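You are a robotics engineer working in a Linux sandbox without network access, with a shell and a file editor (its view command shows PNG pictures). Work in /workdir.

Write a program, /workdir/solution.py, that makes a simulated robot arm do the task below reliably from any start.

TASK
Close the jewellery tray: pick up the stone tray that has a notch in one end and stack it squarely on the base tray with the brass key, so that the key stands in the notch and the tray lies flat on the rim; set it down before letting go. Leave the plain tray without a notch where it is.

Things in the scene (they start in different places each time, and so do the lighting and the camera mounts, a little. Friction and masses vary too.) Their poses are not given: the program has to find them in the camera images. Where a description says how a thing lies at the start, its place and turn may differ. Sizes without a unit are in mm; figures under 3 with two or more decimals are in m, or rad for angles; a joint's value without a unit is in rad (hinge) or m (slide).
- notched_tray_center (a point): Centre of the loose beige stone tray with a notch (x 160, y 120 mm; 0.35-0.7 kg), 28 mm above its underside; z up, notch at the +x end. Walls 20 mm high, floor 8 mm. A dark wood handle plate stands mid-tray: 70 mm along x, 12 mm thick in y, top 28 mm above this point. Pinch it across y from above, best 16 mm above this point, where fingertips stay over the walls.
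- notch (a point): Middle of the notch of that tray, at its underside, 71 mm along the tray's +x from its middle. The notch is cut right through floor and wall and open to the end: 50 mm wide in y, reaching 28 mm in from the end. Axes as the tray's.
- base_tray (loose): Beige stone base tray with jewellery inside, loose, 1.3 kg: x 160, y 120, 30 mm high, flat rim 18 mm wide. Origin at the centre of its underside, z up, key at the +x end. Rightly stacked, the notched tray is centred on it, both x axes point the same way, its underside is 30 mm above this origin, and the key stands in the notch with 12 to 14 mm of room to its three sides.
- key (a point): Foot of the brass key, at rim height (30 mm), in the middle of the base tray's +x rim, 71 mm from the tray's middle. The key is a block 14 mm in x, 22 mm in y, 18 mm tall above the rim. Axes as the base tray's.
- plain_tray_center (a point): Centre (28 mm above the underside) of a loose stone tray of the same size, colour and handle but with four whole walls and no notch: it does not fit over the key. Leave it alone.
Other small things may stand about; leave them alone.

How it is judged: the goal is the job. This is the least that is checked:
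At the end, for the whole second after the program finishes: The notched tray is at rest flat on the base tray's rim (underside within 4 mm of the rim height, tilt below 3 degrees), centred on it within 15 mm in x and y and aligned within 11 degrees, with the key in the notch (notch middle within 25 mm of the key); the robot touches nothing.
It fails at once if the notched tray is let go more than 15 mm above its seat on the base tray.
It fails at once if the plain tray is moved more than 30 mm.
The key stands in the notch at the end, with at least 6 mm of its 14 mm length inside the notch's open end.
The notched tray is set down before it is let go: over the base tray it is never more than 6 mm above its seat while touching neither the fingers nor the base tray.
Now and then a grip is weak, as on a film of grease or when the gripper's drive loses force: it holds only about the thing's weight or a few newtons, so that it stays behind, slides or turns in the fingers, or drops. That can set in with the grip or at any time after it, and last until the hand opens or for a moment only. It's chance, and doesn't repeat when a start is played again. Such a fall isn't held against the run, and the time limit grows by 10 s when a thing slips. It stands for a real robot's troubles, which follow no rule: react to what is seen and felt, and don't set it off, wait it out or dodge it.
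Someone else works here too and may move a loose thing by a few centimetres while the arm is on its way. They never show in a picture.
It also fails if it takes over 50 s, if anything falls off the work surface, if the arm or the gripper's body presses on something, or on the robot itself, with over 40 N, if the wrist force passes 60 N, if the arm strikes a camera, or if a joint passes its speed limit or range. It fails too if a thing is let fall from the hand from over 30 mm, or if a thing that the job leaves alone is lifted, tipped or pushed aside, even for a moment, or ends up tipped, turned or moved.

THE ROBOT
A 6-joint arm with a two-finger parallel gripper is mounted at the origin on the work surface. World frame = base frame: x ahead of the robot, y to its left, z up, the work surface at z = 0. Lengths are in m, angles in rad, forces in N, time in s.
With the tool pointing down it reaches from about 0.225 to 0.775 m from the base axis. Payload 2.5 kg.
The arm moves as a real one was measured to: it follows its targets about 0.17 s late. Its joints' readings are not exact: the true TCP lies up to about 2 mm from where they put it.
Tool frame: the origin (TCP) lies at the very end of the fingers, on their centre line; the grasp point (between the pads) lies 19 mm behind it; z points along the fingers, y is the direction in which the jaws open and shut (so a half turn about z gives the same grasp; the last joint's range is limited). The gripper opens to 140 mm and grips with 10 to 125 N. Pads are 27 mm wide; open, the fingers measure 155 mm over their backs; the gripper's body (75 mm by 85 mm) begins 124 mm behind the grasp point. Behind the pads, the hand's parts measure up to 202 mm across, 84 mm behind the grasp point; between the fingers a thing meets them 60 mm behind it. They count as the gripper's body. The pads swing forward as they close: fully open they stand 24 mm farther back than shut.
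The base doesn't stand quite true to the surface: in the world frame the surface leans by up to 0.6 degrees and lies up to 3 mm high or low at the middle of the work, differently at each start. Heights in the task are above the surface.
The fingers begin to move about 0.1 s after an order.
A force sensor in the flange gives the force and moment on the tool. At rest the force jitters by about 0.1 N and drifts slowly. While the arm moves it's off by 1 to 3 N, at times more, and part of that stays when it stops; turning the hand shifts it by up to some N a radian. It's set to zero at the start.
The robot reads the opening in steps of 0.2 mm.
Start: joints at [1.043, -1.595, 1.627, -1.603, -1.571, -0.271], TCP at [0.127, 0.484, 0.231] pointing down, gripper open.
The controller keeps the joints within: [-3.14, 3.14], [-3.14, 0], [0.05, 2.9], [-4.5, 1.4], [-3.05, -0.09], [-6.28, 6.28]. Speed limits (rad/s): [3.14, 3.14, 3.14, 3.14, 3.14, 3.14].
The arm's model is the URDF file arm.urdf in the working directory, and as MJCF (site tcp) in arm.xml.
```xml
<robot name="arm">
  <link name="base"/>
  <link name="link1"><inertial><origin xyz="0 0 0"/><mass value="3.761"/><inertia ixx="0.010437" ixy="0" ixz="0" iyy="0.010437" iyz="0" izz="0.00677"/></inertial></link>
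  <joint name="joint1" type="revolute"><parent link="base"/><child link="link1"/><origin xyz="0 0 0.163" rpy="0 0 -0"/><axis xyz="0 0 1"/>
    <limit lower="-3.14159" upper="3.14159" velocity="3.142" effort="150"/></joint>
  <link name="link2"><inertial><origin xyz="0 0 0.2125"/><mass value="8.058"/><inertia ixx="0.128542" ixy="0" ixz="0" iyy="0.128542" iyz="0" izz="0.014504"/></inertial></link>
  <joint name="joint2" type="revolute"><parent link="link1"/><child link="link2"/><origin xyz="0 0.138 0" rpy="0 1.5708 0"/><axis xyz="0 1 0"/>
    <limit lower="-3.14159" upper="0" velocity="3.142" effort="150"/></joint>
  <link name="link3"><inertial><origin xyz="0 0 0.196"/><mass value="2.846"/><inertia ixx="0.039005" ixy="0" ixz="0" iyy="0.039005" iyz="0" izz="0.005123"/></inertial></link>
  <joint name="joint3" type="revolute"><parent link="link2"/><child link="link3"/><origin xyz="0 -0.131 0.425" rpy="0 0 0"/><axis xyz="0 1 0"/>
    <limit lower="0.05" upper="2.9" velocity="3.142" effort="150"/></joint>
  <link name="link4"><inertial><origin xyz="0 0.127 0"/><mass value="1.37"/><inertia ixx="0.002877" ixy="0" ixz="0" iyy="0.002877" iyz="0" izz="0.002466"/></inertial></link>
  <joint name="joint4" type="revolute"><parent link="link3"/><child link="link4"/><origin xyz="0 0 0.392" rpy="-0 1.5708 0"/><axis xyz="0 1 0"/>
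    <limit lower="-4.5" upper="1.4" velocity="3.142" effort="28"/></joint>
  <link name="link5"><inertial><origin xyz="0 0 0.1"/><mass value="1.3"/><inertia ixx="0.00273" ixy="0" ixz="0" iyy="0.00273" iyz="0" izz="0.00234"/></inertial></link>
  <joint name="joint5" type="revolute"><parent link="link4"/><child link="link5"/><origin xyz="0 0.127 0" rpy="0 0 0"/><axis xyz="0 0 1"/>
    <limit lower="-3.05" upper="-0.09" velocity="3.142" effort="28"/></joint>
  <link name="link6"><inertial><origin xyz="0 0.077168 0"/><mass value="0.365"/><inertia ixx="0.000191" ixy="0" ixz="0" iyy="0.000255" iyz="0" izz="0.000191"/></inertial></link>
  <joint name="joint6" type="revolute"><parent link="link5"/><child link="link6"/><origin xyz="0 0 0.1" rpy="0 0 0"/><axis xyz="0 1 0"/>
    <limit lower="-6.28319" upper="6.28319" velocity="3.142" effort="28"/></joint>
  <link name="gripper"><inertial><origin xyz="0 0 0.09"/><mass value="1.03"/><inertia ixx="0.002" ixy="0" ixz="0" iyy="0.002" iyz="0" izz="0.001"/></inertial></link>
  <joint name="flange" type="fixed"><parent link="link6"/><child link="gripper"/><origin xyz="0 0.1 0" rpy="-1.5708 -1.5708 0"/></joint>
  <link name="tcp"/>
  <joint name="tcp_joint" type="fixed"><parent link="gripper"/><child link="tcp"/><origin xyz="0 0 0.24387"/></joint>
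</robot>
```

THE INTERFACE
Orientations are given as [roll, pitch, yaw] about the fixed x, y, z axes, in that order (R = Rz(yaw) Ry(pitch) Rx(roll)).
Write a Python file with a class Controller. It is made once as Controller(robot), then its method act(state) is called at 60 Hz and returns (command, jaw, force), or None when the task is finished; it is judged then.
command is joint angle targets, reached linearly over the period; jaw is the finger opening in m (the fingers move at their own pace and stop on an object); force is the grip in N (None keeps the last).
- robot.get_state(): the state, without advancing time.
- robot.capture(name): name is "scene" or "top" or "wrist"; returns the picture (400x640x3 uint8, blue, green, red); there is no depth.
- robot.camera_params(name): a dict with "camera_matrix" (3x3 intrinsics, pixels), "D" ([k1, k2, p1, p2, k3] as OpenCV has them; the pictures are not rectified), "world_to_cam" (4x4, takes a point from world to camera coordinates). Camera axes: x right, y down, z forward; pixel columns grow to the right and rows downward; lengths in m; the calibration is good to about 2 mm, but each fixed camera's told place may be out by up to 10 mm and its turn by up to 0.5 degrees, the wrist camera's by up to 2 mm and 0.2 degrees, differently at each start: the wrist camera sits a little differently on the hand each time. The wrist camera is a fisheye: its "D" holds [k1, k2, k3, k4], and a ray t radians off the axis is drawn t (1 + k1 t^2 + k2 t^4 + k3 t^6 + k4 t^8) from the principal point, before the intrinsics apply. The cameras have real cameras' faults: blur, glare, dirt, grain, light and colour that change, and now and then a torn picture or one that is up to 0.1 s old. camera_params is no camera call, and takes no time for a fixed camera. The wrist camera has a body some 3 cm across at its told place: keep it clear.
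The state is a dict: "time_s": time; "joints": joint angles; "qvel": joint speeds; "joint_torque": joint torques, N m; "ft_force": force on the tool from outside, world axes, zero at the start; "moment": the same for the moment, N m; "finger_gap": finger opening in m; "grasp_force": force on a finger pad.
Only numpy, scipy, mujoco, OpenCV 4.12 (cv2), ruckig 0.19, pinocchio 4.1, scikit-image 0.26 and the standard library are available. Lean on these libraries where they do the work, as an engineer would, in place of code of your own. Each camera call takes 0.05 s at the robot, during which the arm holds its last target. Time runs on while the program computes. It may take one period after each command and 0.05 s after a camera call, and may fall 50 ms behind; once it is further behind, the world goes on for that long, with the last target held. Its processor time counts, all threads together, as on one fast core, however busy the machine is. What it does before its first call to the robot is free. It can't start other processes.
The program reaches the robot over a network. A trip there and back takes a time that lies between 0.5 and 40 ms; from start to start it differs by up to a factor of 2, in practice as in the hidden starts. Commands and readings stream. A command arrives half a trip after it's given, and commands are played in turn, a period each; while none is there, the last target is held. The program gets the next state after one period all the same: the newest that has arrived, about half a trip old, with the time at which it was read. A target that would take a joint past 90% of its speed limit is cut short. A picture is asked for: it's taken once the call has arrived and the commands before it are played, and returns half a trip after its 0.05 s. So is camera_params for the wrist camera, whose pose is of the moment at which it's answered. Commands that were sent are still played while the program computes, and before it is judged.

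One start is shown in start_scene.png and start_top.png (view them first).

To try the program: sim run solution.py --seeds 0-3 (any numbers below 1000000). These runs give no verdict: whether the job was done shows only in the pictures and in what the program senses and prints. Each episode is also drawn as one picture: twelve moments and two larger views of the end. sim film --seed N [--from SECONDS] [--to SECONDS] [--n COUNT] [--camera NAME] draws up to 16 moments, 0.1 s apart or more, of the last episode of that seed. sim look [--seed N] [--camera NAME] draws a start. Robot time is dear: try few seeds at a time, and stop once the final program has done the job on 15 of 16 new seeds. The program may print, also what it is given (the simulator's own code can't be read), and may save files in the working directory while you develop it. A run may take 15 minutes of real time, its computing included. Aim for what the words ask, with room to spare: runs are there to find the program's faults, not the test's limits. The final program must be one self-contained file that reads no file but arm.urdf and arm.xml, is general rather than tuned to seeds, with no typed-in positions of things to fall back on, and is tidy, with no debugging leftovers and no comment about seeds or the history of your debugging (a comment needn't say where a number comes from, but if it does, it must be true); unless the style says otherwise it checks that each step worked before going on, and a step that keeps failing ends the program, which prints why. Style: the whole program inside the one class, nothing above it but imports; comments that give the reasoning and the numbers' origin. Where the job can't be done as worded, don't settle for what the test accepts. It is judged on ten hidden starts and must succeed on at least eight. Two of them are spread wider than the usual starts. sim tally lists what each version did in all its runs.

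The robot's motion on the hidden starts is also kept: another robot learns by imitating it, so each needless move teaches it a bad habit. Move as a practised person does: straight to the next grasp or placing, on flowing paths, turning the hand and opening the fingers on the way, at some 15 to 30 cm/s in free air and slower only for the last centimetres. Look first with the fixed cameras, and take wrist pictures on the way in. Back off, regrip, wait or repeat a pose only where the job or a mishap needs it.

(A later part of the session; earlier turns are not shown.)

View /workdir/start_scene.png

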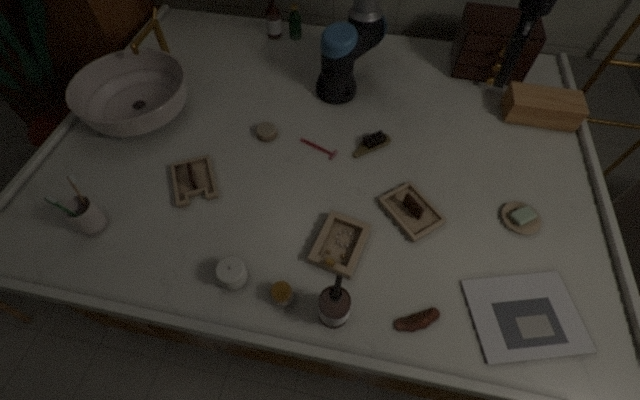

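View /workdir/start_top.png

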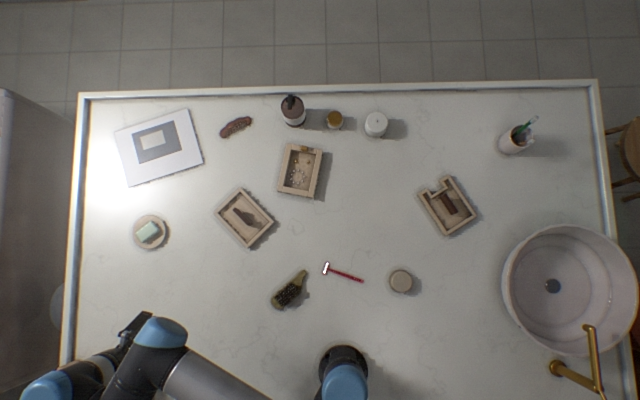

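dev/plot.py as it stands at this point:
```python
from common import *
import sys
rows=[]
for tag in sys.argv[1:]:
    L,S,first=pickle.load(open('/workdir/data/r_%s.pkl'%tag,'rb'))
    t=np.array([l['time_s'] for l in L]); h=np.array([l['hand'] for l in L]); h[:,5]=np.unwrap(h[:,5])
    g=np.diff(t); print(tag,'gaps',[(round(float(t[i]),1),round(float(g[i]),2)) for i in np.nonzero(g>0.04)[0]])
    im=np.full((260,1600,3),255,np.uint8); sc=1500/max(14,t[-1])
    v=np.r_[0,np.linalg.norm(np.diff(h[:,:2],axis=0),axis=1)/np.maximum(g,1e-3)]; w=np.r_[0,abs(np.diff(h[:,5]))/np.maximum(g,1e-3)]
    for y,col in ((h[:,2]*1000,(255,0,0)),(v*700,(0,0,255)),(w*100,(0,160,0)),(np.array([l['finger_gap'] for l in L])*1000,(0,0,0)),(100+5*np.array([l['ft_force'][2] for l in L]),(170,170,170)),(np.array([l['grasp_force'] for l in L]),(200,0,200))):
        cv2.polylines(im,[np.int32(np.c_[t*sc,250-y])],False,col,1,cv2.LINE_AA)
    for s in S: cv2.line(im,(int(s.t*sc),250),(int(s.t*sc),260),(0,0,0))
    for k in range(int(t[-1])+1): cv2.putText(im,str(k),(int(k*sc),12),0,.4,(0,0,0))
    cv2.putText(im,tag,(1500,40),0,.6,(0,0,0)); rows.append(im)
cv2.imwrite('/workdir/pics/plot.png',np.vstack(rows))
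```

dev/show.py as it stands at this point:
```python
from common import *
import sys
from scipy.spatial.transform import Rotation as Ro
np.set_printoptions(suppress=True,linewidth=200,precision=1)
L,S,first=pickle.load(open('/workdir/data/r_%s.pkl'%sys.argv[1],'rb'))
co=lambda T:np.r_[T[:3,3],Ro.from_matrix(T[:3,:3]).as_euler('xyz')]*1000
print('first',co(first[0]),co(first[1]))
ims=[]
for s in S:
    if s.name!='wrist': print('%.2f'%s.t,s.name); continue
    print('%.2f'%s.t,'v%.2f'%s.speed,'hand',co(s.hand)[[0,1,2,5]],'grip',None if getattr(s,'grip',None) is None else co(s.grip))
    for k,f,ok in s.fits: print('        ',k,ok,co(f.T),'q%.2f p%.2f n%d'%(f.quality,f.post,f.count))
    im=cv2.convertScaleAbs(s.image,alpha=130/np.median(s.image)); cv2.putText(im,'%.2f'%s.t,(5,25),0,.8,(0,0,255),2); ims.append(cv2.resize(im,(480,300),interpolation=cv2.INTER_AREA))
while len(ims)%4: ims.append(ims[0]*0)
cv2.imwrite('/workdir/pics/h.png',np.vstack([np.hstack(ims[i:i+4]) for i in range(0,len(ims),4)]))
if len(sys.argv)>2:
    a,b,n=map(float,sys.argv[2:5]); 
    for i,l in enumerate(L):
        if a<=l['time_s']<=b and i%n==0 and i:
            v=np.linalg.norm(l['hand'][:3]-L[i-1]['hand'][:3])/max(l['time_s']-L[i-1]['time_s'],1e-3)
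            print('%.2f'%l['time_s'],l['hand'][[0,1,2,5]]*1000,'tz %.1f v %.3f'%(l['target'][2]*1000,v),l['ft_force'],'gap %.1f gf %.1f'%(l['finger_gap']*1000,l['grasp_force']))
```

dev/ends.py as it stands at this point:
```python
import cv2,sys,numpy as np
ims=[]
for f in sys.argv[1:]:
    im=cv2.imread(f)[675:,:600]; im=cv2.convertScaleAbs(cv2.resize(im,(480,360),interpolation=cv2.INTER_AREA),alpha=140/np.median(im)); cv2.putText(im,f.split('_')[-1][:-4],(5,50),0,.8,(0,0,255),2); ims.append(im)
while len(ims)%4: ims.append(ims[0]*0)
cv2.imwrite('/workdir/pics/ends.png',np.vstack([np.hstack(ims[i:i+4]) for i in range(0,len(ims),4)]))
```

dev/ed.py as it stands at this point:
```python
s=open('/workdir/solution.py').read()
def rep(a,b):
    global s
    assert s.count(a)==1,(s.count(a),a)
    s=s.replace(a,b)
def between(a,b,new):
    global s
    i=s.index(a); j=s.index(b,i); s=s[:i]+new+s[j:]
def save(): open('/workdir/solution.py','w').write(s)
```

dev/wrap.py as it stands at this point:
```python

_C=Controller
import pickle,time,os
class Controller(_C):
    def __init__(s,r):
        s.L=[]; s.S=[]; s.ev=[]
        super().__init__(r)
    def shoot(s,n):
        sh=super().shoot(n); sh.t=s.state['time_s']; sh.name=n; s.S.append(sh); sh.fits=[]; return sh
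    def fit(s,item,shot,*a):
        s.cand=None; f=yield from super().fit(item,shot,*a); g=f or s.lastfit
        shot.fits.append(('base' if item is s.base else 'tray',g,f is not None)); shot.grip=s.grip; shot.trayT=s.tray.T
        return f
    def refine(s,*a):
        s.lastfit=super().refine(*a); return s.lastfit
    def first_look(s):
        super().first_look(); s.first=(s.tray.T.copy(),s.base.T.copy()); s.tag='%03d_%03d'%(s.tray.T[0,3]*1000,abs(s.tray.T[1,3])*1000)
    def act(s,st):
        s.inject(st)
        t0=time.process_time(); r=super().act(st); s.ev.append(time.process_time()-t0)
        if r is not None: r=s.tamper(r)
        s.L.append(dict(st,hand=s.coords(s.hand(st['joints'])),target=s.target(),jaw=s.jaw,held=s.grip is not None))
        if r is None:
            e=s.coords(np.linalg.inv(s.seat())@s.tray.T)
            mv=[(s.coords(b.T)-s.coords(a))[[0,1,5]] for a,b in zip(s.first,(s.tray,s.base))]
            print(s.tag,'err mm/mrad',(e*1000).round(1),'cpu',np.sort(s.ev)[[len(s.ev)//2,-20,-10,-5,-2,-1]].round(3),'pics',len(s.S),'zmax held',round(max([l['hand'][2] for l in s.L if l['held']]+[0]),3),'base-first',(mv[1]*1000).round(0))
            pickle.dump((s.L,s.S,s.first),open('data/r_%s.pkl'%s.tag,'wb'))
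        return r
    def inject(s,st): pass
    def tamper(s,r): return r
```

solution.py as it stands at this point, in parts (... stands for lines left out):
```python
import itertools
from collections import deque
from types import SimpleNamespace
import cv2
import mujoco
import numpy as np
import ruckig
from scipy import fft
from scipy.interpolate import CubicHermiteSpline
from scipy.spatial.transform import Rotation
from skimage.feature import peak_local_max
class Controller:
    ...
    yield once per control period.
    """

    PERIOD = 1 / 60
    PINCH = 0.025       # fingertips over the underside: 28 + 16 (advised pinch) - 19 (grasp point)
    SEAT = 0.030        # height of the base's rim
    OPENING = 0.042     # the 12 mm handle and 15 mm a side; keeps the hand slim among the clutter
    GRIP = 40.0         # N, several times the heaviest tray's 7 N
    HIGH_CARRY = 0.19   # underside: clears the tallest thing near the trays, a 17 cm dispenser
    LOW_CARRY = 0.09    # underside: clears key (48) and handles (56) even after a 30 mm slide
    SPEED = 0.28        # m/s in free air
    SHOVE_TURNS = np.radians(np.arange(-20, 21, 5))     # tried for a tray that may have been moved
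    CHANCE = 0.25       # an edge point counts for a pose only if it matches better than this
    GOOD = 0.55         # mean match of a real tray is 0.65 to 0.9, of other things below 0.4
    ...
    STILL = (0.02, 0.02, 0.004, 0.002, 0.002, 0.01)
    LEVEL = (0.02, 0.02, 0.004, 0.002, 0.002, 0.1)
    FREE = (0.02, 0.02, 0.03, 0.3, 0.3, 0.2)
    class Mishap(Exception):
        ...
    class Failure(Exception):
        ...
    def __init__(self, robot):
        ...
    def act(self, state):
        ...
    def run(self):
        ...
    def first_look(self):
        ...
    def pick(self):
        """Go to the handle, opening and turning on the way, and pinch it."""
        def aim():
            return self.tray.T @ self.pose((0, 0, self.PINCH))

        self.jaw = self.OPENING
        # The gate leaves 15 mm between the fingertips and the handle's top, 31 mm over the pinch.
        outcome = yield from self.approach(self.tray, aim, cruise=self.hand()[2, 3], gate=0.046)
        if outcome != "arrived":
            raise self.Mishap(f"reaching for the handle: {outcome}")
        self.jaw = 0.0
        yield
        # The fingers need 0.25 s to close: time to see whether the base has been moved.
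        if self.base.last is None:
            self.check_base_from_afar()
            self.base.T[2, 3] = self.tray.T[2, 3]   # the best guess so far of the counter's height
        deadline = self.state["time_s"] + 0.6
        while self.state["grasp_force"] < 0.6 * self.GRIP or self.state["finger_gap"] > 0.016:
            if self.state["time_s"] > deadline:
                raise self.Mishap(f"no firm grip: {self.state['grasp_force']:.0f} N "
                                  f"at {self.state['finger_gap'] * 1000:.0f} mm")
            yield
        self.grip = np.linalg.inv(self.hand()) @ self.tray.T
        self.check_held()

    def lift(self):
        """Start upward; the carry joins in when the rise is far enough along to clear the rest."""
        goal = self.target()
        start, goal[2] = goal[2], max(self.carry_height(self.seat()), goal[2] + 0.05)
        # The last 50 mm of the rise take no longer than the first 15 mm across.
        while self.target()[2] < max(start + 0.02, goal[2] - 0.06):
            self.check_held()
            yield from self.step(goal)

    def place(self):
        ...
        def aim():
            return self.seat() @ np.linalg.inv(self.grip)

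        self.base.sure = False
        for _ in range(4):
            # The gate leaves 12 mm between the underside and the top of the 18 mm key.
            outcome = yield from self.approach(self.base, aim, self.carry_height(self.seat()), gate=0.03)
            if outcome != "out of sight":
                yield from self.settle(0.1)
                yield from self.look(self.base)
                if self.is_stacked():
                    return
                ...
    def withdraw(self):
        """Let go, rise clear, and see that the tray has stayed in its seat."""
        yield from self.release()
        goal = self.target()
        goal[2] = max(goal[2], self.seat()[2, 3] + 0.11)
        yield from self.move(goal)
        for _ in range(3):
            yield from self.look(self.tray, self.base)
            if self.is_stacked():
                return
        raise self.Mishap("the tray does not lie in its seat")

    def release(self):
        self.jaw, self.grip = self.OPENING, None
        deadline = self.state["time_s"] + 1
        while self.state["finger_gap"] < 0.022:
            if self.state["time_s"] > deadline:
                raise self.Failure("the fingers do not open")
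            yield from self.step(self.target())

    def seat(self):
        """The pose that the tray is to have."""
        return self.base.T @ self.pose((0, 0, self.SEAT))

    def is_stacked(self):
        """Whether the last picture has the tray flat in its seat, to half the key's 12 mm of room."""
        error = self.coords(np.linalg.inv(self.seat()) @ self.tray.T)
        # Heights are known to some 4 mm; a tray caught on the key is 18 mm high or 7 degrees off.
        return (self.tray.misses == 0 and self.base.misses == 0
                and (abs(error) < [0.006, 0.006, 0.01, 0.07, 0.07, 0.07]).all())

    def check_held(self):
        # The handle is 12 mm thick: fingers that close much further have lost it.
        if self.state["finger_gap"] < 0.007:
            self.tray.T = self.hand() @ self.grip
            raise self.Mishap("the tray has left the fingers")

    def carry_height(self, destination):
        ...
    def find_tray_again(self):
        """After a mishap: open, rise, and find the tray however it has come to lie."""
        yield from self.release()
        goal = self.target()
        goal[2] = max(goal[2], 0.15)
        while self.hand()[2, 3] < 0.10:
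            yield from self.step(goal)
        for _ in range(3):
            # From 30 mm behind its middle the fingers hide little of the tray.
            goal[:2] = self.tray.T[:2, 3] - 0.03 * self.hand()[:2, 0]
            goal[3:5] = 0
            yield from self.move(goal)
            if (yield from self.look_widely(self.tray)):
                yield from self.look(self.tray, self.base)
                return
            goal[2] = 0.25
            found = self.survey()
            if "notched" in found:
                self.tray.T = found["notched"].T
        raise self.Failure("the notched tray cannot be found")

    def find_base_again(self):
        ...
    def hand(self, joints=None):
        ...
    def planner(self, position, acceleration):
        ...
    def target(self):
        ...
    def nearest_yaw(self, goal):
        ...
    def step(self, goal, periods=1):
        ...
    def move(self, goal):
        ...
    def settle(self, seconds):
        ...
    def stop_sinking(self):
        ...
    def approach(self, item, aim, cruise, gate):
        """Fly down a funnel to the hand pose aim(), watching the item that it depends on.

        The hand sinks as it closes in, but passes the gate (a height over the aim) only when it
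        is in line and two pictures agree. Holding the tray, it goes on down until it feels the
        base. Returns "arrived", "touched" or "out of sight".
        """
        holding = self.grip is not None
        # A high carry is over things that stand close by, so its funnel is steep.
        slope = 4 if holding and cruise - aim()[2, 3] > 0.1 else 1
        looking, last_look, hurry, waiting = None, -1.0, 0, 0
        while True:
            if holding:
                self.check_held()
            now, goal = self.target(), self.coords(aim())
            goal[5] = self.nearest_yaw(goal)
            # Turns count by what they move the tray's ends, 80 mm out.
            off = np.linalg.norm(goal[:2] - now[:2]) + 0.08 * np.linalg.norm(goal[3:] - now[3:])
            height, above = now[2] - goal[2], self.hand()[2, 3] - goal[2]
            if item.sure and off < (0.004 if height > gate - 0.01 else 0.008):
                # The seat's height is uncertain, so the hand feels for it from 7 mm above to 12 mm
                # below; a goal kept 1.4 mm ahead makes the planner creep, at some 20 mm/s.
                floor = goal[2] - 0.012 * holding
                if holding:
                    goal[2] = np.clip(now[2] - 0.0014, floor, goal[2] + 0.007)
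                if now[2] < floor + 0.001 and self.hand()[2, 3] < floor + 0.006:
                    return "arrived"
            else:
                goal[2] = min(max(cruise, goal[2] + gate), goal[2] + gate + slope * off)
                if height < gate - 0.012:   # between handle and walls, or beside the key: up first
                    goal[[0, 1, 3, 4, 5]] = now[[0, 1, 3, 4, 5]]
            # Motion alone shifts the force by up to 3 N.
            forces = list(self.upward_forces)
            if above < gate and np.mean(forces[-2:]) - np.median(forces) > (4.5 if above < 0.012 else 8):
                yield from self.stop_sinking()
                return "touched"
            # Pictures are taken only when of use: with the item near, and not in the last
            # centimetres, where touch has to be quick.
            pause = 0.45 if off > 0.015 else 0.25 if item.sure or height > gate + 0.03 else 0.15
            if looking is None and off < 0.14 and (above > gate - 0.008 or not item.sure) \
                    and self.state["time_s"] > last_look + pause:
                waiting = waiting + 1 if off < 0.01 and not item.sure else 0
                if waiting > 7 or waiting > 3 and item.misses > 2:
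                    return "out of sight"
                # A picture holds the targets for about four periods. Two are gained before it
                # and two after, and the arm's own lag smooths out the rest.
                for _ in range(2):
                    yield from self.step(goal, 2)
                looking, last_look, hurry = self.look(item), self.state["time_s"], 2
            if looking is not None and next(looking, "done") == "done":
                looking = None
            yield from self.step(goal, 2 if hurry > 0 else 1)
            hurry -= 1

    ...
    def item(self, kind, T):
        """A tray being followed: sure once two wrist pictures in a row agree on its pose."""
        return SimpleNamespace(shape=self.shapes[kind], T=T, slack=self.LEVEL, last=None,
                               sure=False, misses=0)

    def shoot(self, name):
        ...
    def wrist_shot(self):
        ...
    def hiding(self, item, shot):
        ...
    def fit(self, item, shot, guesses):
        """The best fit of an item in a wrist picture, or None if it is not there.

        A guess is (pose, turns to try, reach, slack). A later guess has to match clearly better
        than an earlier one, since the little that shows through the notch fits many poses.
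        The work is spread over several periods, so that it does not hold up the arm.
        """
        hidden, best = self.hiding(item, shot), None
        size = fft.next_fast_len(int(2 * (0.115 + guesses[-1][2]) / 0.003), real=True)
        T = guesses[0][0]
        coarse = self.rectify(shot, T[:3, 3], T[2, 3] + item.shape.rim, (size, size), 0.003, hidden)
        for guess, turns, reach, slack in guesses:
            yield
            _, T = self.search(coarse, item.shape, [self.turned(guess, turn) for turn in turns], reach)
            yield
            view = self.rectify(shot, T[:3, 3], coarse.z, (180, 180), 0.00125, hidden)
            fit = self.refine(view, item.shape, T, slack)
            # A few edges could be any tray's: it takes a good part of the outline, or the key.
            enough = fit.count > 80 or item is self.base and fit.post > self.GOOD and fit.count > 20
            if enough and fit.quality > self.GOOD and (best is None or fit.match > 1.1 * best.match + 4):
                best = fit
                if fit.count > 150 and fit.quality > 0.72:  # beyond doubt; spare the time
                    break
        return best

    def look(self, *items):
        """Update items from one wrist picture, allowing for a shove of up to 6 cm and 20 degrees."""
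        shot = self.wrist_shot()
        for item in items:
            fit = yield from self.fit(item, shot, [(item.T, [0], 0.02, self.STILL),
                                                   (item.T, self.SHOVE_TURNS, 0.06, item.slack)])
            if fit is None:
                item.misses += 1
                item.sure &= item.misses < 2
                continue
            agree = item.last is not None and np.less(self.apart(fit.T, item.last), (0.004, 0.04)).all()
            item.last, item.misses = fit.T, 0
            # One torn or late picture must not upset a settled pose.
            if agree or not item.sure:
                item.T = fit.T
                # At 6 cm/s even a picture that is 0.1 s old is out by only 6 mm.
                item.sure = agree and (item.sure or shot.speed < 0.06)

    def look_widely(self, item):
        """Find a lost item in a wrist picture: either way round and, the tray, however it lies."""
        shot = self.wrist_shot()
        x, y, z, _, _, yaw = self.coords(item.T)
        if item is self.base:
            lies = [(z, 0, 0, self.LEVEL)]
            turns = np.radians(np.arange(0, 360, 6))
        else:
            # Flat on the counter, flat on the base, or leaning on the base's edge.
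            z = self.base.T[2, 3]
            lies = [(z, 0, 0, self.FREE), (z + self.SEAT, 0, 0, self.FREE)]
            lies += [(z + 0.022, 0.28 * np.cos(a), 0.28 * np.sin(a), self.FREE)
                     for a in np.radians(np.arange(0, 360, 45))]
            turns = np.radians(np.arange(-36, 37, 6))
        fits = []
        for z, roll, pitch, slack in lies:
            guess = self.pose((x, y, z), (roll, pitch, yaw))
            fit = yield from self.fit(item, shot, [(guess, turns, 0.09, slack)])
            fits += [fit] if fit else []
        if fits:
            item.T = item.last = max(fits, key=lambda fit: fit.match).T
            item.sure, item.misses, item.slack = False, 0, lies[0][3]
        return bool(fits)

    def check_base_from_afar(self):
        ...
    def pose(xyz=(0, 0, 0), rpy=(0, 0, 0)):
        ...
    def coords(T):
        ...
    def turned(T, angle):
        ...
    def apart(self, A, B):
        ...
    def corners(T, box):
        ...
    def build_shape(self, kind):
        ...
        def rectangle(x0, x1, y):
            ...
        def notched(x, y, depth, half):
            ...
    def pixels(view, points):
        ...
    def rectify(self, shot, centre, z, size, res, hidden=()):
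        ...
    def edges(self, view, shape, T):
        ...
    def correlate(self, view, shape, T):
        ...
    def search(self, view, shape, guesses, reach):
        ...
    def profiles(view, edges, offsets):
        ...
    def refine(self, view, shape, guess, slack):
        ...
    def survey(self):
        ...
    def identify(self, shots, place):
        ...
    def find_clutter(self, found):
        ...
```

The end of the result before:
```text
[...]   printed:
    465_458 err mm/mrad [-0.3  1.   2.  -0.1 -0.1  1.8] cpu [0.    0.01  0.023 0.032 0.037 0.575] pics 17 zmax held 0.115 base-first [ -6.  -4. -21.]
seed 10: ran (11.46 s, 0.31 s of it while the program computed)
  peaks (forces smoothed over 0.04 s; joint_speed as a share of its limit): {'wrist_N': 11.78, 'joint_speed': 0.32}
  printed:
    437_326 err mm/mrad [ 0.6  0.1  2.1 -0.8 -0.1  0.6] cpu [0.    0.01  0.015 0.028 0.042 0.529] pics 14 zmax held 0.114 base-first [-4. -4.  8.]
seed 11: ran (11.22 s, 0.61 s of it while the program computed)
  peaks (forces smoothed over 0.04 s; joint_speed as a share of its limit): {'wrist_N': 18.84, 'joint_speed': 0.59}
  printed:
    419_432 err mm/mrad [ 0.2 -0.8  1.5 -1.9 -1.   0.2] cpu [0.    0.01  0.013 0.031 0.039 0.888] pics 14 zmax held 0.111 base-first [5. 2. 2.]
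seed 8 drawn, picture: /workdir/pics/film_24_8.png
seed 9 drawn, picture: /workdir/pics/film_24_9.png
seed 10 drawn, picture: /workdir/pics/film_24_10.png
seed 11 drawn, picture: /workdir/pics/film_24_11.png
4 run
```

```bash
cd /workdir/dev; python3 plot.py 483_266 465_458 437_326 419_432; python3 show.py 419_432 7.5 10 2;  python3 show.py 483_266; python3 ends.py ../pics/film_24_*.png
```

View /workdir/pics/plot.png

View /workdir/pics/ends.png

```text
483_266 gaps [(0.0, 0.53), (1.9, 0.08), (2.3, 0.08), (2.6, 0.08), (2.8, 0.08), (3.1, 0.08), (3.4, 0.07), (3.7, 0.08), (5.3, 0.08), (5.8, 0.08), (6.0, 0.08), (6.2, 0.08), (6.5, 0.08), (7.5, 0.08), (8.7, 0.08)]
465_458 gaps [(0.0, 0.67), (2.4, 0.08), (2.9, 0.08), (3.2, 0.08), (3.5, 0.08), (3.8, 0.08), (4.0, 0.08), (6.4, 0.08), (6.8, 0.08), (7.0, 0.08), (7.2, 0.08), (7.5, 0.08), (7.8, 0.08), (8.1, 0.08), (8.7, 0.08), (9.8, 0.08)]
437_326 gaps [(0.0, 0.45), (3.4, 0.08), (3.9, 0.08), (4.2, 0.08), (4.5, 0.08), (4.9, 0.08), (7.0, 0.08), (7.4, 0.08), (7.6, 0.08), (7.9, 0.08), (8.2, 0.08), (8.9, 0.07), (9.9, 0.08)]
419_432 gaps [(0.0, 0.74), (2.4, 0.08), (2.9, 0.08), (3.2, 0.07), (3.5, 0.08), (3.9, 0.08), (6.5, 0.08), (7.0, 0.08), (7.2, 0.08), (7.4, 0.08), (7.7, 0.08), (8.6, 0.08), (9.7, 0.08)]
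first [  419.9   432.1     0.      0.2     0.  -2132. ] [501.6  94.5   0.    0.1   0.1 962.8]
0.07 top
0.12 scene
2.49 v0.16 hand [  323.9   449.3   231.2 -3061.6] grip None
         tray True [  419.4   441.1    -0.2     0.2     0.  -2135.1] q0.82 p0.00 n98
2.98 v0.11 hand [  394.8   439.9   176.1 -2343.6] grip None
         tray True [  420.8   441.7    -4.2     0.2    -0.  -2140.9] q0.84 p0.83 n230
3.26 v0.03 hand [  416.5   440.9   120.2 -2157.9] grip None
         tray True [  421.3   441.8    -4.3     0.2    -0.  -2143.9] q0.83 p0.83 n219
3.55 v0.01 hand [  420.7   441.6    72.6 -2142.3] grip None
         tray True [  421.7   441.9    -3.7     0.2     0.  -2144.9] q0.81 p0.78 n211
3.96 scene
6.57 v0.18 hand [ 477.7  195.3  111.  1880.8] grip [ -0.3  -0.4 -27.2  -0.3  -0.4  -0.8]
         base False [542.2  80.2  -3.8   0.1   0.1 977. ] q0.31 p0.59 n69
7.06 v0.12 hand [ 493.   123.3  111.  1164.4] grip [ -0.3  -0.9 -25.6  -0.4  -0.3   2. ]
         base False [506.3  98.1  -3.3   0.1   0.1 957.6] q0.64 p0.00 n59
7.25 v0.06 hand [ 497.6  103.4  107.6 1012.5] grip [  0.   -0.7 -26.4  -0.4  -0.3  -2.4]
         base True [508.1  95.4  -4.2   0.    0.  964.7] q0.88 p0.96 n39
7.44 v0.01 hand [499.7  96.7  92.6 968.7] grip [  0.1  -0.6 -26.8  -0.4  -0.2   0.5]
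         base True [506.4  95.8  -4.7   0.    0.  964.5] q0.82 p0.94 n41
7.74 v0.02 hand [504.9  95.7  87.5 965.6] grip [  0.   -0.5 -27.   -0.4  -0.2  -0. ]
         base True [507.   96.2  -4.6   0.    0.  964.5] q0.89 p0.95 n40
8.71 v0.00 hand [507.3  96.5  52.8 964.6] grip [ -0.1  -0.7 -25.8  -0.4  -0.1   0.1]
         base True [ 515.2   91.2   -4.     0.     0.  1092.2] q0.68 p0.91 n63
9.81 v0.00 hand [507.   96.5 131.3 964.6] grip None
         tray True [506.9  96.3  27.4  -1.8  -1.  962. ] q0.75 p0.16 n221
         base True [507.   97.1  -4.3   0.    0.1 964.1] q0.93 p0.92 n37
7.53 [500.2  95.9  85.4 966.2] tz 89.1 v 0.021 [-1.1 -0.4 -5.7] gap 10.4 gf 39.7
7.56 [500.8  95.8  85.3 966.1] tz 89.5 v 0.022 [-1.3 -0.3 -4.4] gap 10.4 gf 39.7
7.59 [501.7  95.8  85.7 966.1] tz 88.9 v 0.035 [-0.7 -0.3 -4.9] gap 10.4 gf 39.7
7.62 [502.9  95.8  86.5 966. ] tz 87.2 v 0.042 [-1.  -0.6 -3.6] gap 10.4 gf 39.7
7.66 [504.   95.8  87.2 965.8] tz 81.2 v 0.039 [-0.3  0.6 -2.9] gap 10.4 gf 39.7
7.76 [506.   95.8  86.1 965. ] tz 72.9 v 0.023 [-0.6 -1.1 -3.2] gap 10.4 gf 39.7
7.79 [505.9  95.8  84.7 964.9] tz 68.8 v 0.043 [ 0.2 -0.6 -4.1] gap 10.4 gf 39.7
7.83 [505.9  95.9  82.9 964.6] tz 65.2 v 0.054 [ 0.5 -0.3 -2.5] gap 10.4 gf 39.7
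7.86 [506.1  95.9  80.4 964.6] tz 62.3 v 0.084 [-0.  -0.  -3.2] gap 10.4 gf 39.7
7.89 [506.1  95.9  77.3 964.4] tz 60.5 v 0.096 [-1.7 -0.1 -3.5] gap 10.4 gf 39.7
7.92 [506.   96.   73.9 964.5] tz 59.5 v 0.103 [-1.5 -0.  -3.5] gap 10.4 gf 39.7
7.96 [505.9  96.   70.5 964.4] tz 59.3 v 0.098 [-1.1  0.7 -5.2] gap 10.4 gf 39.7
7.99 [505.8  96.1  67.5 964.5] tz 59.4 v 0.086 [-0.6 -0.2 -4.6] gap 10.4 gf 39.7
8.03 [505.8  96.2  65.1 964.5] tz 59.4 v 0.069 [-0.8 -0.6 -4.8] gap 10.4 gf 39.7
8.06 [505.9  96.3  63.3 964.5] tz 59.2 v 0.052 [-0.2 -0.2 -4.3] gap 10.4 gf 39.7
8.09 [506.   96.4  61.9 964.5] tz 58.6 v 0.035 [ 0.1  0.  -4.1] gap 10.4 gf 39.7
8.12 [506.   96.4  61.  964.5] tz 57.9 v 0.027 [ 0.2 -0.7 -3.9] gap 10.4 gf 39.7
8.16 [506.1  96.5  60.3 964.5] tz 57.2 v 0.021 [ 0.8 -0.5 -3.8] gap 10.4 gf 39.7
8.19 [506.2  96.5  59.7 964.5] tz 56.5 v 0.016 [-0.1 -0.3 -3.9] gap 10.4 gf 39.7
8.22 [506.2  96.5  59.1 964.5] tz 55.7 v 0.017 [ 0.1 -0.7 -3.5] gap 10.4 gf 39.7
8.26 [506.2  96.5  58.4 964.6] tz 55.0 v 0.020 [-0.4 -0.9 -3.5] gap 10.4 gf 39.7
8.29 [506.3  96.5  57.8 964.5] tz 54.2 v 0.020 [ 0.3 -1.  -3.6] gap 10.4 gf 39.7
8.32 [506.3  96.5  57.1 964.5] tz 53.5 v 0.021 [ 0.1 -1.1 -4.1] gap 10.4 gf 39.7
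8.36 [506.3  96.5  56.4 964.6] tz 52.7 v 0.022 [-0.7 -1.  -4. ] gap 10.4 gf 39.7
8.39 [506.3  96.5  55.7 964.6] tz 52.0 v 0.020 [-1.2 -0.8 -3.6] gap 10.4 gf 39.7
8.43 [506.3  96.6  55.  964.5] tz 51.3 v 0.023 [-1.2  0.1 -4. ] gap 10.4 gf 39.7
8.46 [506.3  96.5  54.2 964.5] tz 50.5 v 0.023 [-1.  -0.2 -3.9] gap 10.4 gf 39.7
8.49 [506.3  96.5  53.5 964.5] tz 49.8 v 0.022 [ 0.2 -0.  -4.2] gap 10.4 gf 39.7
8.53 [506.3  96.5  52.8 964.6] tz 52.8 v 0.021 [-6.5  0.1 18.5] gap 10.4 gf 42.7
8.56 [506.8  96.5  52.6 964.6] tz 52.8 v 0.017 [-5.6 -0.2 18.5] gap 10.4 gf 42.2
8.59 [507.3  96.5  52.7 964.6] tz 52.8 v 0.011 [-5.8  0.6 21. ] gap 10.4 gf 42.5
8.62 [507.3  96.5  52.8 964.6] tz 52.8 v 0.004 [-2.8  0.2 12.9] gap 10.4 gf 41.6
8.72 [507.1  96.5  52.8 964.6] tz 52.8 v 0.002 [-0.1  0.2  2.3] gap 10.4 gf 40.4
8.76 [507.   96.5  52.9 964.6] tz 52.8 v 0.003 [-0.  -0.1  1.4] gap 10.4 gf 40.4
8.79 [507.   96.5  52.9 964.6] tz 52.8 v 0.002 [-0.2  0.2  1.1] gap 10.4 gf 40.3
8.82 [506.9  96.5  52.9 964.6] tz 52.8 v 0.003 [ 0.2 -0.1  1. ] gap 10.4 gf 40.3
8.86 [506.9  96.5  52.8 964.6] tz 52.8 v 0.003 [-0.1 -0.3  0.8] gap 10.4 gf 40.3
8.89 [506.8  96.5  52.9 964.6] tz 52.8 v 0.002 [ 0.1 -0.6 -1.5] gap 11.3 gf 19.0
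8.93 [506.6  96.5  52.8 964.5] tz 52.8 v 0.005 [-0.8 -0.2  0.4] gap 18.4 gf 0.0
8.96 [506.6  96.5  52.8 964.5] tz 52.8 v 0.001 [-1.  -0.3  0.2] gap 26.6 gf 0.0
8.99 [506.6  96.5  52.8 964.5] tz 53.2 v 0.001 [-0.8 -0.5  0.5] gap 34.9 gf 0.0
9.03 [506.6  96.5  52.8 964.5] tz 54.3 v 0.003 [-1.  -0.2  0.3] gap 41.0 gf 0.0
9.06 [506.6  96.5  52.8 964.5] tz 56.3 v 0.002 [-0.8 -0.2  0.2] gap 41.9 gf 0.0
9.09 [506.5  96.5  52.9 964.6] tz 59.3 v 0.006 [-1.  -0.2  0.2] gap 41.9 gf 0.0
9.12 [506.5  96.5  53.3 964.5] tz 63.3 v 0.015 [-1.1 -1.3 -0. ] gap 41.9 gf 0.0
9.16 [506.5  96.5  54.1 964.6] tz 68.3 v 0.027 [-0.3 -1.  -0.5] gap 41.9 gf 0.0
9.19 [506.4  96.5  55.5 964.6] tz 74.2 v 0.045 [-0.4 -1.1  0.1] gap 41.9 gf 0.0
9.22 [506.4  96.5  57.6 964.5] tz 80.6 v 0.068 [-0.3 -0.8  0. ] gap 41.9 gf 0.0
9.26 [506.4  96.5  60.5 964.6] tz 87.2 v 0.093 [-0.3  0.1 -1.2] gap 41.9 gf 0.0
9.29 [506.4  96.5  64.2 964.5] tz 93.9 v 0.119 [-0.1  0.2 -1.3] gap 41.9 gf 0.0
9.32 [506.5  96.5  68.6 964.5] tz 100.6 v 0.138 [-0.7  1.1 -0.3] gap 41.9 gf 0.0
9.36 [506.5  96.5  73.7 964.6] tz 107.2 v 0.158 [-0.6  0.2 -1.4] gap 41.9 gf 0.0
9.39 [506.7  96.5  79.3 964.6] tz 113.7 v 0.172 [-0.4  0.9 -1.7] gap 41.9 gf 0.0
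9.43 [506.7  96.5  85.2 964.6] tz 119.6 v 0.180 [-1.4  0.9 -0.8] gap 41.9 gf 0.0
9.46 [506.8  96.5  91.4 964.6] tz 124.6 v 0.187 [-0.3  0.3 -0.2] gap 41.9 gf 0.0
9.49 [506.9  96.5  97.6 964.5] tz 128.7 v 0.187 [ 0.2  0.5 -1.1] gap 41.9 gf 0.0
9.53 [507.   96.5 103.8 964.6] tz 131.8 v 0.185 [-0.1 -0.3 -1.2] gap 41.9 gf 0.0
9.56 [507.   96.5 109.7 964.6] tz 133.8 v 0.176 [-0.3 -0.8 -0.1] gap 41.9 gf 0.0
9.59 [507.1  96.5 115.1 964.6] tz 134.9 v 0.159 [-1.1  0.1  1.6] gap 41.9 gf 0.0
9.62 [507.1  96.5 119.9 964.6] tz 135.4 v 0.139 [-0.9  0.   0.2] gap 41.9 gf 0.0
9.66 [507.1  96.5 124.  964.6] tz 135.4 v 0.117 [ 0.5 -0.5  1.3] gap 41.9 gf 0.0
9.69 [507.1  96.5 127.3 964.6] tz 135.4 v 0.093 [-1.  -0.   0.8] gap 41.9 gf 0.0
9.72 [507.   96.5 129.8 964.6] tz 135.4 v 0.069 [-0.6  0.1  1.5] gap 41.9 gf 0.0
9.82 [506.8  96.5 133.6 964.6] tz 135.4 v 0.035 [-0.6  0.2 -0.1] gap 41.9 gf 0.0
9.86 [506.8  96.5 134.2 964.6] tz 135.4 v 0.016 [-1.4  0.3  1. ] gap 41.9 gf 0.0
9.89 [506.7  96.5 134.6 964.6] tz 135.4 v 0.010 [-2.1 -0.2  0.7] gap 41.9 gf 0.0
first [ 483.4  266.1    0.    -0.1   -0.  -147.3] [ 606.2   -9.6    0.    -0.     0.  -117.5]
0.07 top
0.13 scene
1.96 v0.30 hand [364.  339.9 231.3 343.5] grip None
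         tray True [ 473.1  269.3    0.3   -0.1   -0.1 -166. ] q0.85 p0.89 n370
2.33 v0.20 hand [450.6 288.3 200.   -7.4] grip None
         tray True [ 473.3  272.6    2.4   -0.    -0.  -161.3] q0.88 p0.96 n293
2.63 v0.02 hand [ 478.6  274.5  140.1 -125.8] grip None
         tray True [ 483.1  285.4    0.9    0.1   -0.  -158.9] q0.79 p0.46 n230
2.88 v0.01 hand [ 474.2  273.    93.2 -157.5] grip None
         tray True [ 482.9  285.5    0.5    0.2   -0.  -158.7] q0.78 p0.32 n221
3.17 v0.03 hand [ 480.7  282.4   79.1 -159.3] grip None
         tray True [ 483.   285.9    0.7    0.3   -0.  -157.8] q0.80 p0.34 n210
3.47 v0.01 hand [ 483.3  285.7   71.4 -158.3] grip None
         tray True [ 483.   286.     0.8    0.3    0.  -158.1] q0.79 p0.32 n209
3.80 scene
5.38 v0.30 hand [ 542.   146.   115.4 -138. ] grip [  0.2   1.2 -27.6   0.2   0.   -6.3]
         base True [ 596.3   -4.7    2.     0.    -0.2 -125.2] q0.78 p0.90 n288
5.84 v0.20 hand [ 582.3   30.3  115.3 -125.1] grip [  0.2   1.2 -28.2   0.2   0.   -2.8]
         base True [ 596.7   -4.1    1.1    0.    -0.2 -127.1] q0.70 p0.95 n124
6.03 v0.07 hand [ 591.7    2.1  110.7 -122.3] grip [  0.3   1.1 -28.3   0.2  -0.   -0.7]
         base True [ 597.6   -4.2    1.4    0.    -0.2 -126.6] q0.80 p0.95 n50
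6.23 v0.01 hand [ 595.3   -4.7   95.5 -124. ] grip [  0.2   1.1 -28.6   0.2  -0.1   0.6]
         base True [ 597.9   -4.6    1.8    0.    -0.2 -126. ] q0.74 p0.96 n40
6.53 v0.01 hand [ 596.9   -5.3   89.6 -126.5] grip [  0.2   1.1 -28.1   0.2  -0.1   0.7]
         base True [ 598.    -3.4    1.6    0.    -0.2 -126.1] q0.72 p0.94 n41
7.61 v0.00 hand [ 598.1   -4.6   56.1 -126.7] grip [  0.3   1.1 -28.5   0.2  -0.1   0.2]
         base True [ 597.8   -3.     2.     0.    -0.2 -126.3] q0.90 p0.93 n37
8.72 v0.00 hand [ 598.    -4.6  138.  -126.7] grip None
         tray True [ 597.9   -3.3   27.    -0.1   -1.9 -126.7] q0.79 p0.59 n218
         base True [ 597.9   -2.7    2.7    0.    -0.3 -126.9] q0.93 p0.93 n37
```

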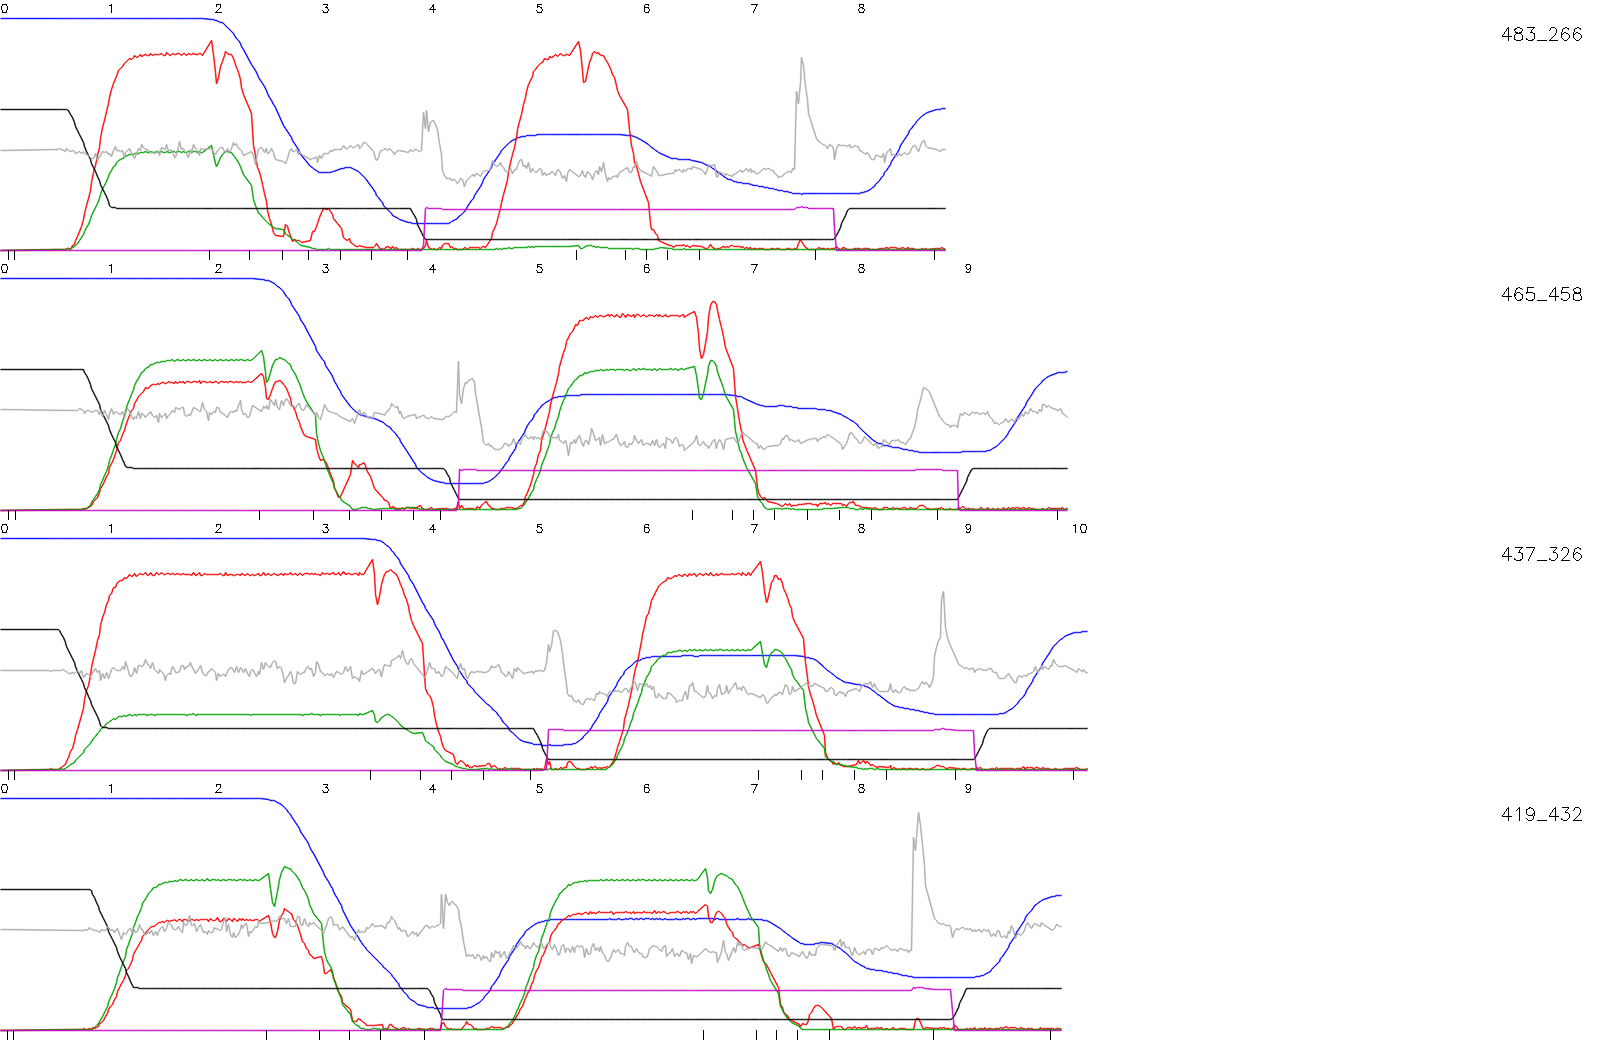

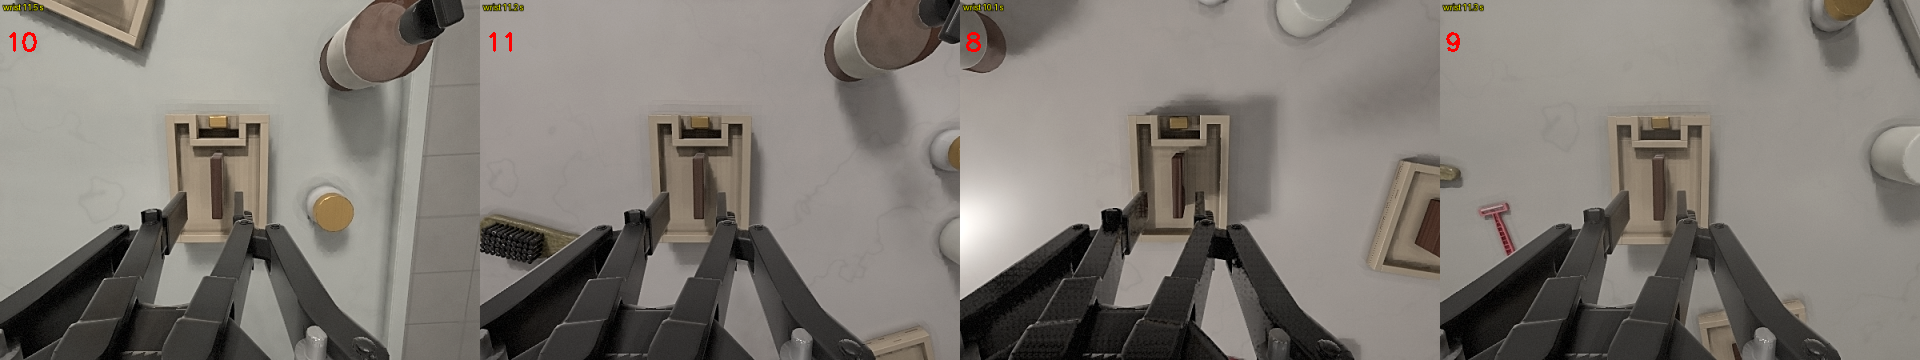

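```bash
cd /workdir/dev; python3 show.py 465_458 | tail -22; python3 - <<'E'
from ed import *
rep("GRIP = 40.0         # N, several times the heaviest tray's 7 N","GRIP = 28.0         # N, four times the heaviest tray's weight; more would only harden a knock")
rep("now[2] - 0.0014","now[2] - 0.0012"); rep("kept 1.4 mm ahead makes the planner creep, at some 20 mm/s","kept 1.2 mm ahead makes the planner creep, at under 20 mm/s")
rep("goal[2] + gate + slope * off)","goal[2] + gate + slope * max(off - 0.01, 0))")
rep("if item.sure and off < (0.004","if item.sure and not item.doubt and off < (0.004")
rep("sure=False, misses=0)","sure=False, doubt=False, misses=0)")
rep("""            # One torn or late picture must not upset a settled pose.
            if agree or not item.sure:
""","""            # One picture against a settled pose may be torn or late: the next one decides.
            item.doubt = item.sure and not agree and self.apart(fit.T, item.T)[0] > 0.005
            if not item.doubt:
""")
rep("item.sure = agree and (item.sure or shot.speed < 0.06)","item.sure = item.sure or agree and shot.speed < 0.06")
rep("""            pause = 0.45 if off > 0.015 else 0.25 if item.sure or height > gate + 0.03 else 0.15
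            if looking is None and off < 0.14 and (above > gate - 0.008 or not item.sure) \\
""","""            pause = 0.45 if off > 0.015 else 0.25 if settled or height > gate + 0.03 else 0.12
            if looking is None and off < 0.14 and (above > gate - 0.008 or not settled) \\
""")
rep("if off < 0.01 and not item.sure else 0","if off < 0.01 and not settled else 0")
rep("            if item.sure and not item.doubt and off","            settled = item.sure and not item.doubt\n            if settled and off")
rep("""            if enough and fit.quality > self.GOOD and (best is None or fit.match > 1.1 * best.match + 4):
""","""            better = best is None or fit.match > 1.1 * best.match + 4 and fit.quality > best.quality - 0.08
            if enough and better and fit.quality > self.GOOD:
""")
between("        self.jaw = 0.0\n","    def lift(self)",'''        self.jaw = 0.0
        yield
        if self.base.last is None:
            # The fingers need 0.25 s to close: time to see whether the base has been moved.
            self.check_base_from_afar()
            self.base.T[2, 3] = self.tray.T[2, 3]   # the best guess so far of the counter's height
        if not (yield from self.feel_grip()):
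            print(f"{self.state['time_s']:.1f} s: weak grip, gripping again")
            yield from self.release()
            self.jaw = 0.0
            if not (yield from self.feel_grip()):
                raise self.Mishap("no firm grip on the handle")
        self.grip = np.linalg.inv(self.hand()) @ self.tray.T

    def feel_grip(self):
        """Wait for the fingers to close; whether they then press firmly on 12 mm of handle."""
        deadline = self.state["time_s"] + 0.5
        while self.state["time_s"] < deadline:
            if self.state["grasp_force"] > 0.6 * self.GRIP and 0.007 < self.state["finger_gap"] < 0.016:
                return True
            yield
        return False

''')
rep("""                yield from self.look(self.base)
                if self.is_stacked():
""","""                if (yield from self.see_stacked(self.base)):
""")
between("""        for _ in range(3):
            yield from self.look(self.tray, self.base)""","    def release","""        if not (yield from self.see_stacked(self.tray, self.base)):
            raise self.Mishap("the tray does not lie in its seat")

""")
rep("    def is_stacked(self):",'''    def see_stacked(self, *items):
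        """Look whether the tray is in its seat; one bad picture is no reason to move it again."""
        for _ in range(3):
            yield from self.look(*items)
            if self.is_stacked():
                return True
        return False

    def is_stacked(self):''')
rep("""        return (self.tray.misses == 0 and self.base.misses == 0
""","""        return (not any(item.misses or item.doubt for item in (self.tray, self.base))
""")
rep("""        if self.state["finger_gap"] < 0.007:
""","""        if self.state["finger_gap"] < 0.007 or self.state["grasp_force"] < 0.5 and self.tray.misses > 1:
""")
rep("        # The handle is 12 mm thick: fingers that close much further have lost it.","        # Fingers that close well past the handle's 12 mm, or feel nothing with no tray in sight.")
rep("item.sure, item.misses, item.slack = False, 0, lies[0][3]","item.sure, item.doubt, item.misses, item.slack = False, False, 0, lies[0][3]")
save()
w=open('wrap.py').read()
w=w.replace("    def refine(s,*a):","""    def wrist_shot(s):
        sh=super().wrist_shot(); sh.hq=s.lastfit.quality if s.grip is not None else None; sh.grip=s.grip; return sh
    def refine(s,*a):""").replace("'cpu',np.sort(s.ev)[[len(s.ev)//2,-20,-10,-5,-2,-1]].round(3)","'heldq',round(float(min([x.hq for x in s.S if getattr(x,'hq',None) is not None]+[1])),2),'Fmax',round(max(np.linalg.norm(l['ft_force']) for l in s.L))")
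open('wrap.py','w').write(w)
E
cat > inj.py <<'E'

_W=Controller
class Controller(_W):
    """fault injection for development; the fault is chosen by the start"""
    def inject(s,st):
        if not hasattr(s,'mode') and hasattr(s,'tag'):
            s.mode=MODES.get(s.tag[:2]+s.tag[3:6],'none'); s.t0=None; print('mode',s.mode)
        if not hasattr(s,'mode') or s.grip is None or s.t0 is not None: return
        H=s.hand(st['joints']); d=np.linalg.norm(H[:2,3]-s.base.T[:2,3]); k,x=s.mode
        if k=='base':
            s.base.T=s.base.T@s.pose((x[0],x[1],0),(0,0,x[2])); s.t0=-9
        elif k=='stay' or d<x[0]: s.t0=st['time_s']
    def tamper(s,r):
        if getattr(s,'t0',None) is not None and s.mode[0]!='base' and 0<=s.state['time_s']-s.t0<s.mode[1][1]: return r[0],max(r[1],s.mode[1][2]),r[2]
        return r
E
cd ..; (cat solution.py dev/wrap.py dev/inj.py; echo "MODES={'48_26':('drop',(.14,.3,.016)),'46_45':('base',(.035,.01,.1)),'43_32':('slide',(.25,.075,.013)),'41_43':('stay',(0,.7,.016))}") > dev/fault.py; sim run dev/fault.py --seeds 8-11
```

```text
3.86 v0.00 hand [  440.7   442.8    57.8 -1463.3] grip None
         tray True [  440.9   442.5     0.6    -0.2     0.  -1466.9] q0.79 p0.78 n206
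4.11 scene
6.47 v0.28 hand [513.1  91.7 115.1 326.9] grip [ -0.5  -0.5 -28.1  -0.5  -0.2   0.1]
         base True [534.  -40.9   0.5   0.1  -0.1 968.4] q0.79 p0.92 n229
6.83 v0.21 hand [528.7  -4.1 115.1 813.7] grip [   2.8   -2.2  -33.9  -27.4 -114.4   16.7]
         base False [538.2 -42.2  -0.4   0.1  -0.1 967.6] q0.72 p0.00 n74
7.03 v0.06 hand [531.1 -32.9 110.4 956.8] grip [ -0.4  -0.9 -27.8   5.3  14.1   4.1]
         base True [538.5 -44.5   0.4   0.1  -0.1 969.1] q0.86 p0.93 n40
7.23 v0.01 hand [531.5 -39.1 103.5 981.3] grip [ -0.4  -0.5 -26.3   5.5  14.   -4.4]
         base True [537.4 -44.9   0.1   0.1  -0.1 968.8] q0.82 p0.93 n40
7.53 v0.01 hand [533.2 -40.4 101.6 977.5] grip [  0.2  -0.8 -25.9   4.9  14.1   1.1]
         base True [537.6 -44.1   0.3   0.1  -0.1 969. ] q0.68 p0.90 n68
7.83 v0.01 hand [534.9 -42.3  98.3 974.3] grip [  0.2  -0.6 -25.8   5.1  14.1  -3.7]
         base True [537.4 -44.4   0.1   0.1  -0.1 968.6] q0.82 p0.94 n55
8.13 v0.00 hand [536.  -44.   76.7 971.2] grip [ -0.1  -0.6 -25.6   5.1  14.2  -5. ]
         base True [536.8 -44.7  -0.7   0.1  -0.1 968.8] q0.85 p0.91 n39
8.75 v0.00 hand [536.2 -44.5  57.3 973.9] grip [ -0.2  -0.1 -26.8   5.2  14.1  -1.5]
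         base True [537.2 -45.1  -1.1   0.1  -0.1 969.1] q0.91 p0.94 n37
9.87 v0.00 hand [536.5 -44.6 134.9 973.9] grip None
         tray True [536.3 -44.6  30.5  -0.   -0.1 971.2] q0.81 p0.72 n219
         base True [537.5 -44.8  -1.6   0.1  -0.1 970.5] q0.84 p0.92 n37
seed 8: ran (16.36 s, 0.92 s of it while the program computed)
  peaks (forces smoothed over 0.04 s; joint_speed as a share of its limit): {'wrist_N': 8.42, 'joint_speed': 0.19}; upsets: ['notched_tray was moved 16 mm at 2.3 s']
  printed:
    mode ('drop', (0.14, 0.3, 0.016))
    5.7 s: the tray has left the fingers
    483_266 err mm/mrad [-0.2 -0.7 -4.1  0.1 -0.3 -0.1] heldq 0.42 Fmax 12 pics 25 zmax held 0.117 base-first [-8.  7. -8.]
seed 9: ran (11.23 s, 0.43 s of it while the program computed)
  peaks (forces smoothed over 0.04 s; joint_speed as a share of its limit): {'wrist_N': 10.97, 'joint_speed': 0.66}; upsets: ['notched_tray was moved 22 mm at 2.7 s']
  printed:
    mode ('base', (0.035, 0.01, 0.1))
    465_458 err mm/mrad [ 1.2  0.   2.4 -0.6 -0.   9.1] heldq 0.7 Fmax 13 pics 15 zmax held 0.115 base-first [ -7.  -3. -31.]
seed 10: ran (17.13 s, 0.47 s of it while the program computed)
  peaks (forces smoothed over 0.04 s; joint_speed as a share of its limit): {'wrist_N': 7.03, 'joint_speed': 0.32}
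  printed:
    mode ('slide', (0.25, 0.075, 0.013))
    7.0 s: the tray has left the fingers
    437_326 err mm/mrad [ 1.3  0.5  4.9 -0.1 -0.2 -2. ] heldq 0.65 Fmax 11 pics 23 zmax held 0.114 base-first [-4. -6.  7.]
seed 11: ran (18.63 s, 0.47 s of it while the program computed)
  peaks (forces smoothed over 0.04 s; joint_speed as a share of its limit): {'wrist_N': 7.33, 'joint_speed': 0.59}
  printed:
    mode ('stay', (0, 0.7, 0.016))
    4.9 s: the tray has left the fingers
    13.2 s: setting down: touched, but the tray is not seated
    419_432 err mm/mrad [ 0.6  0.9  4.7 -0.3 -0.8  3.6] heldq 0.58 Fmax 19 pics 29 zmax held 0.111 base-first [  3.   1. -13.]
seed 8 drawn, picture: /workdir/pics/film_28_8.png
seed 9 drawn, picture: /workdir/pics/film_28_9.png
seed 10 drawn, picture: /workdir/pics/film_28_10.png
seed 11 drawn, picture: /workdir/pics/film_28_11.png
4 run
```

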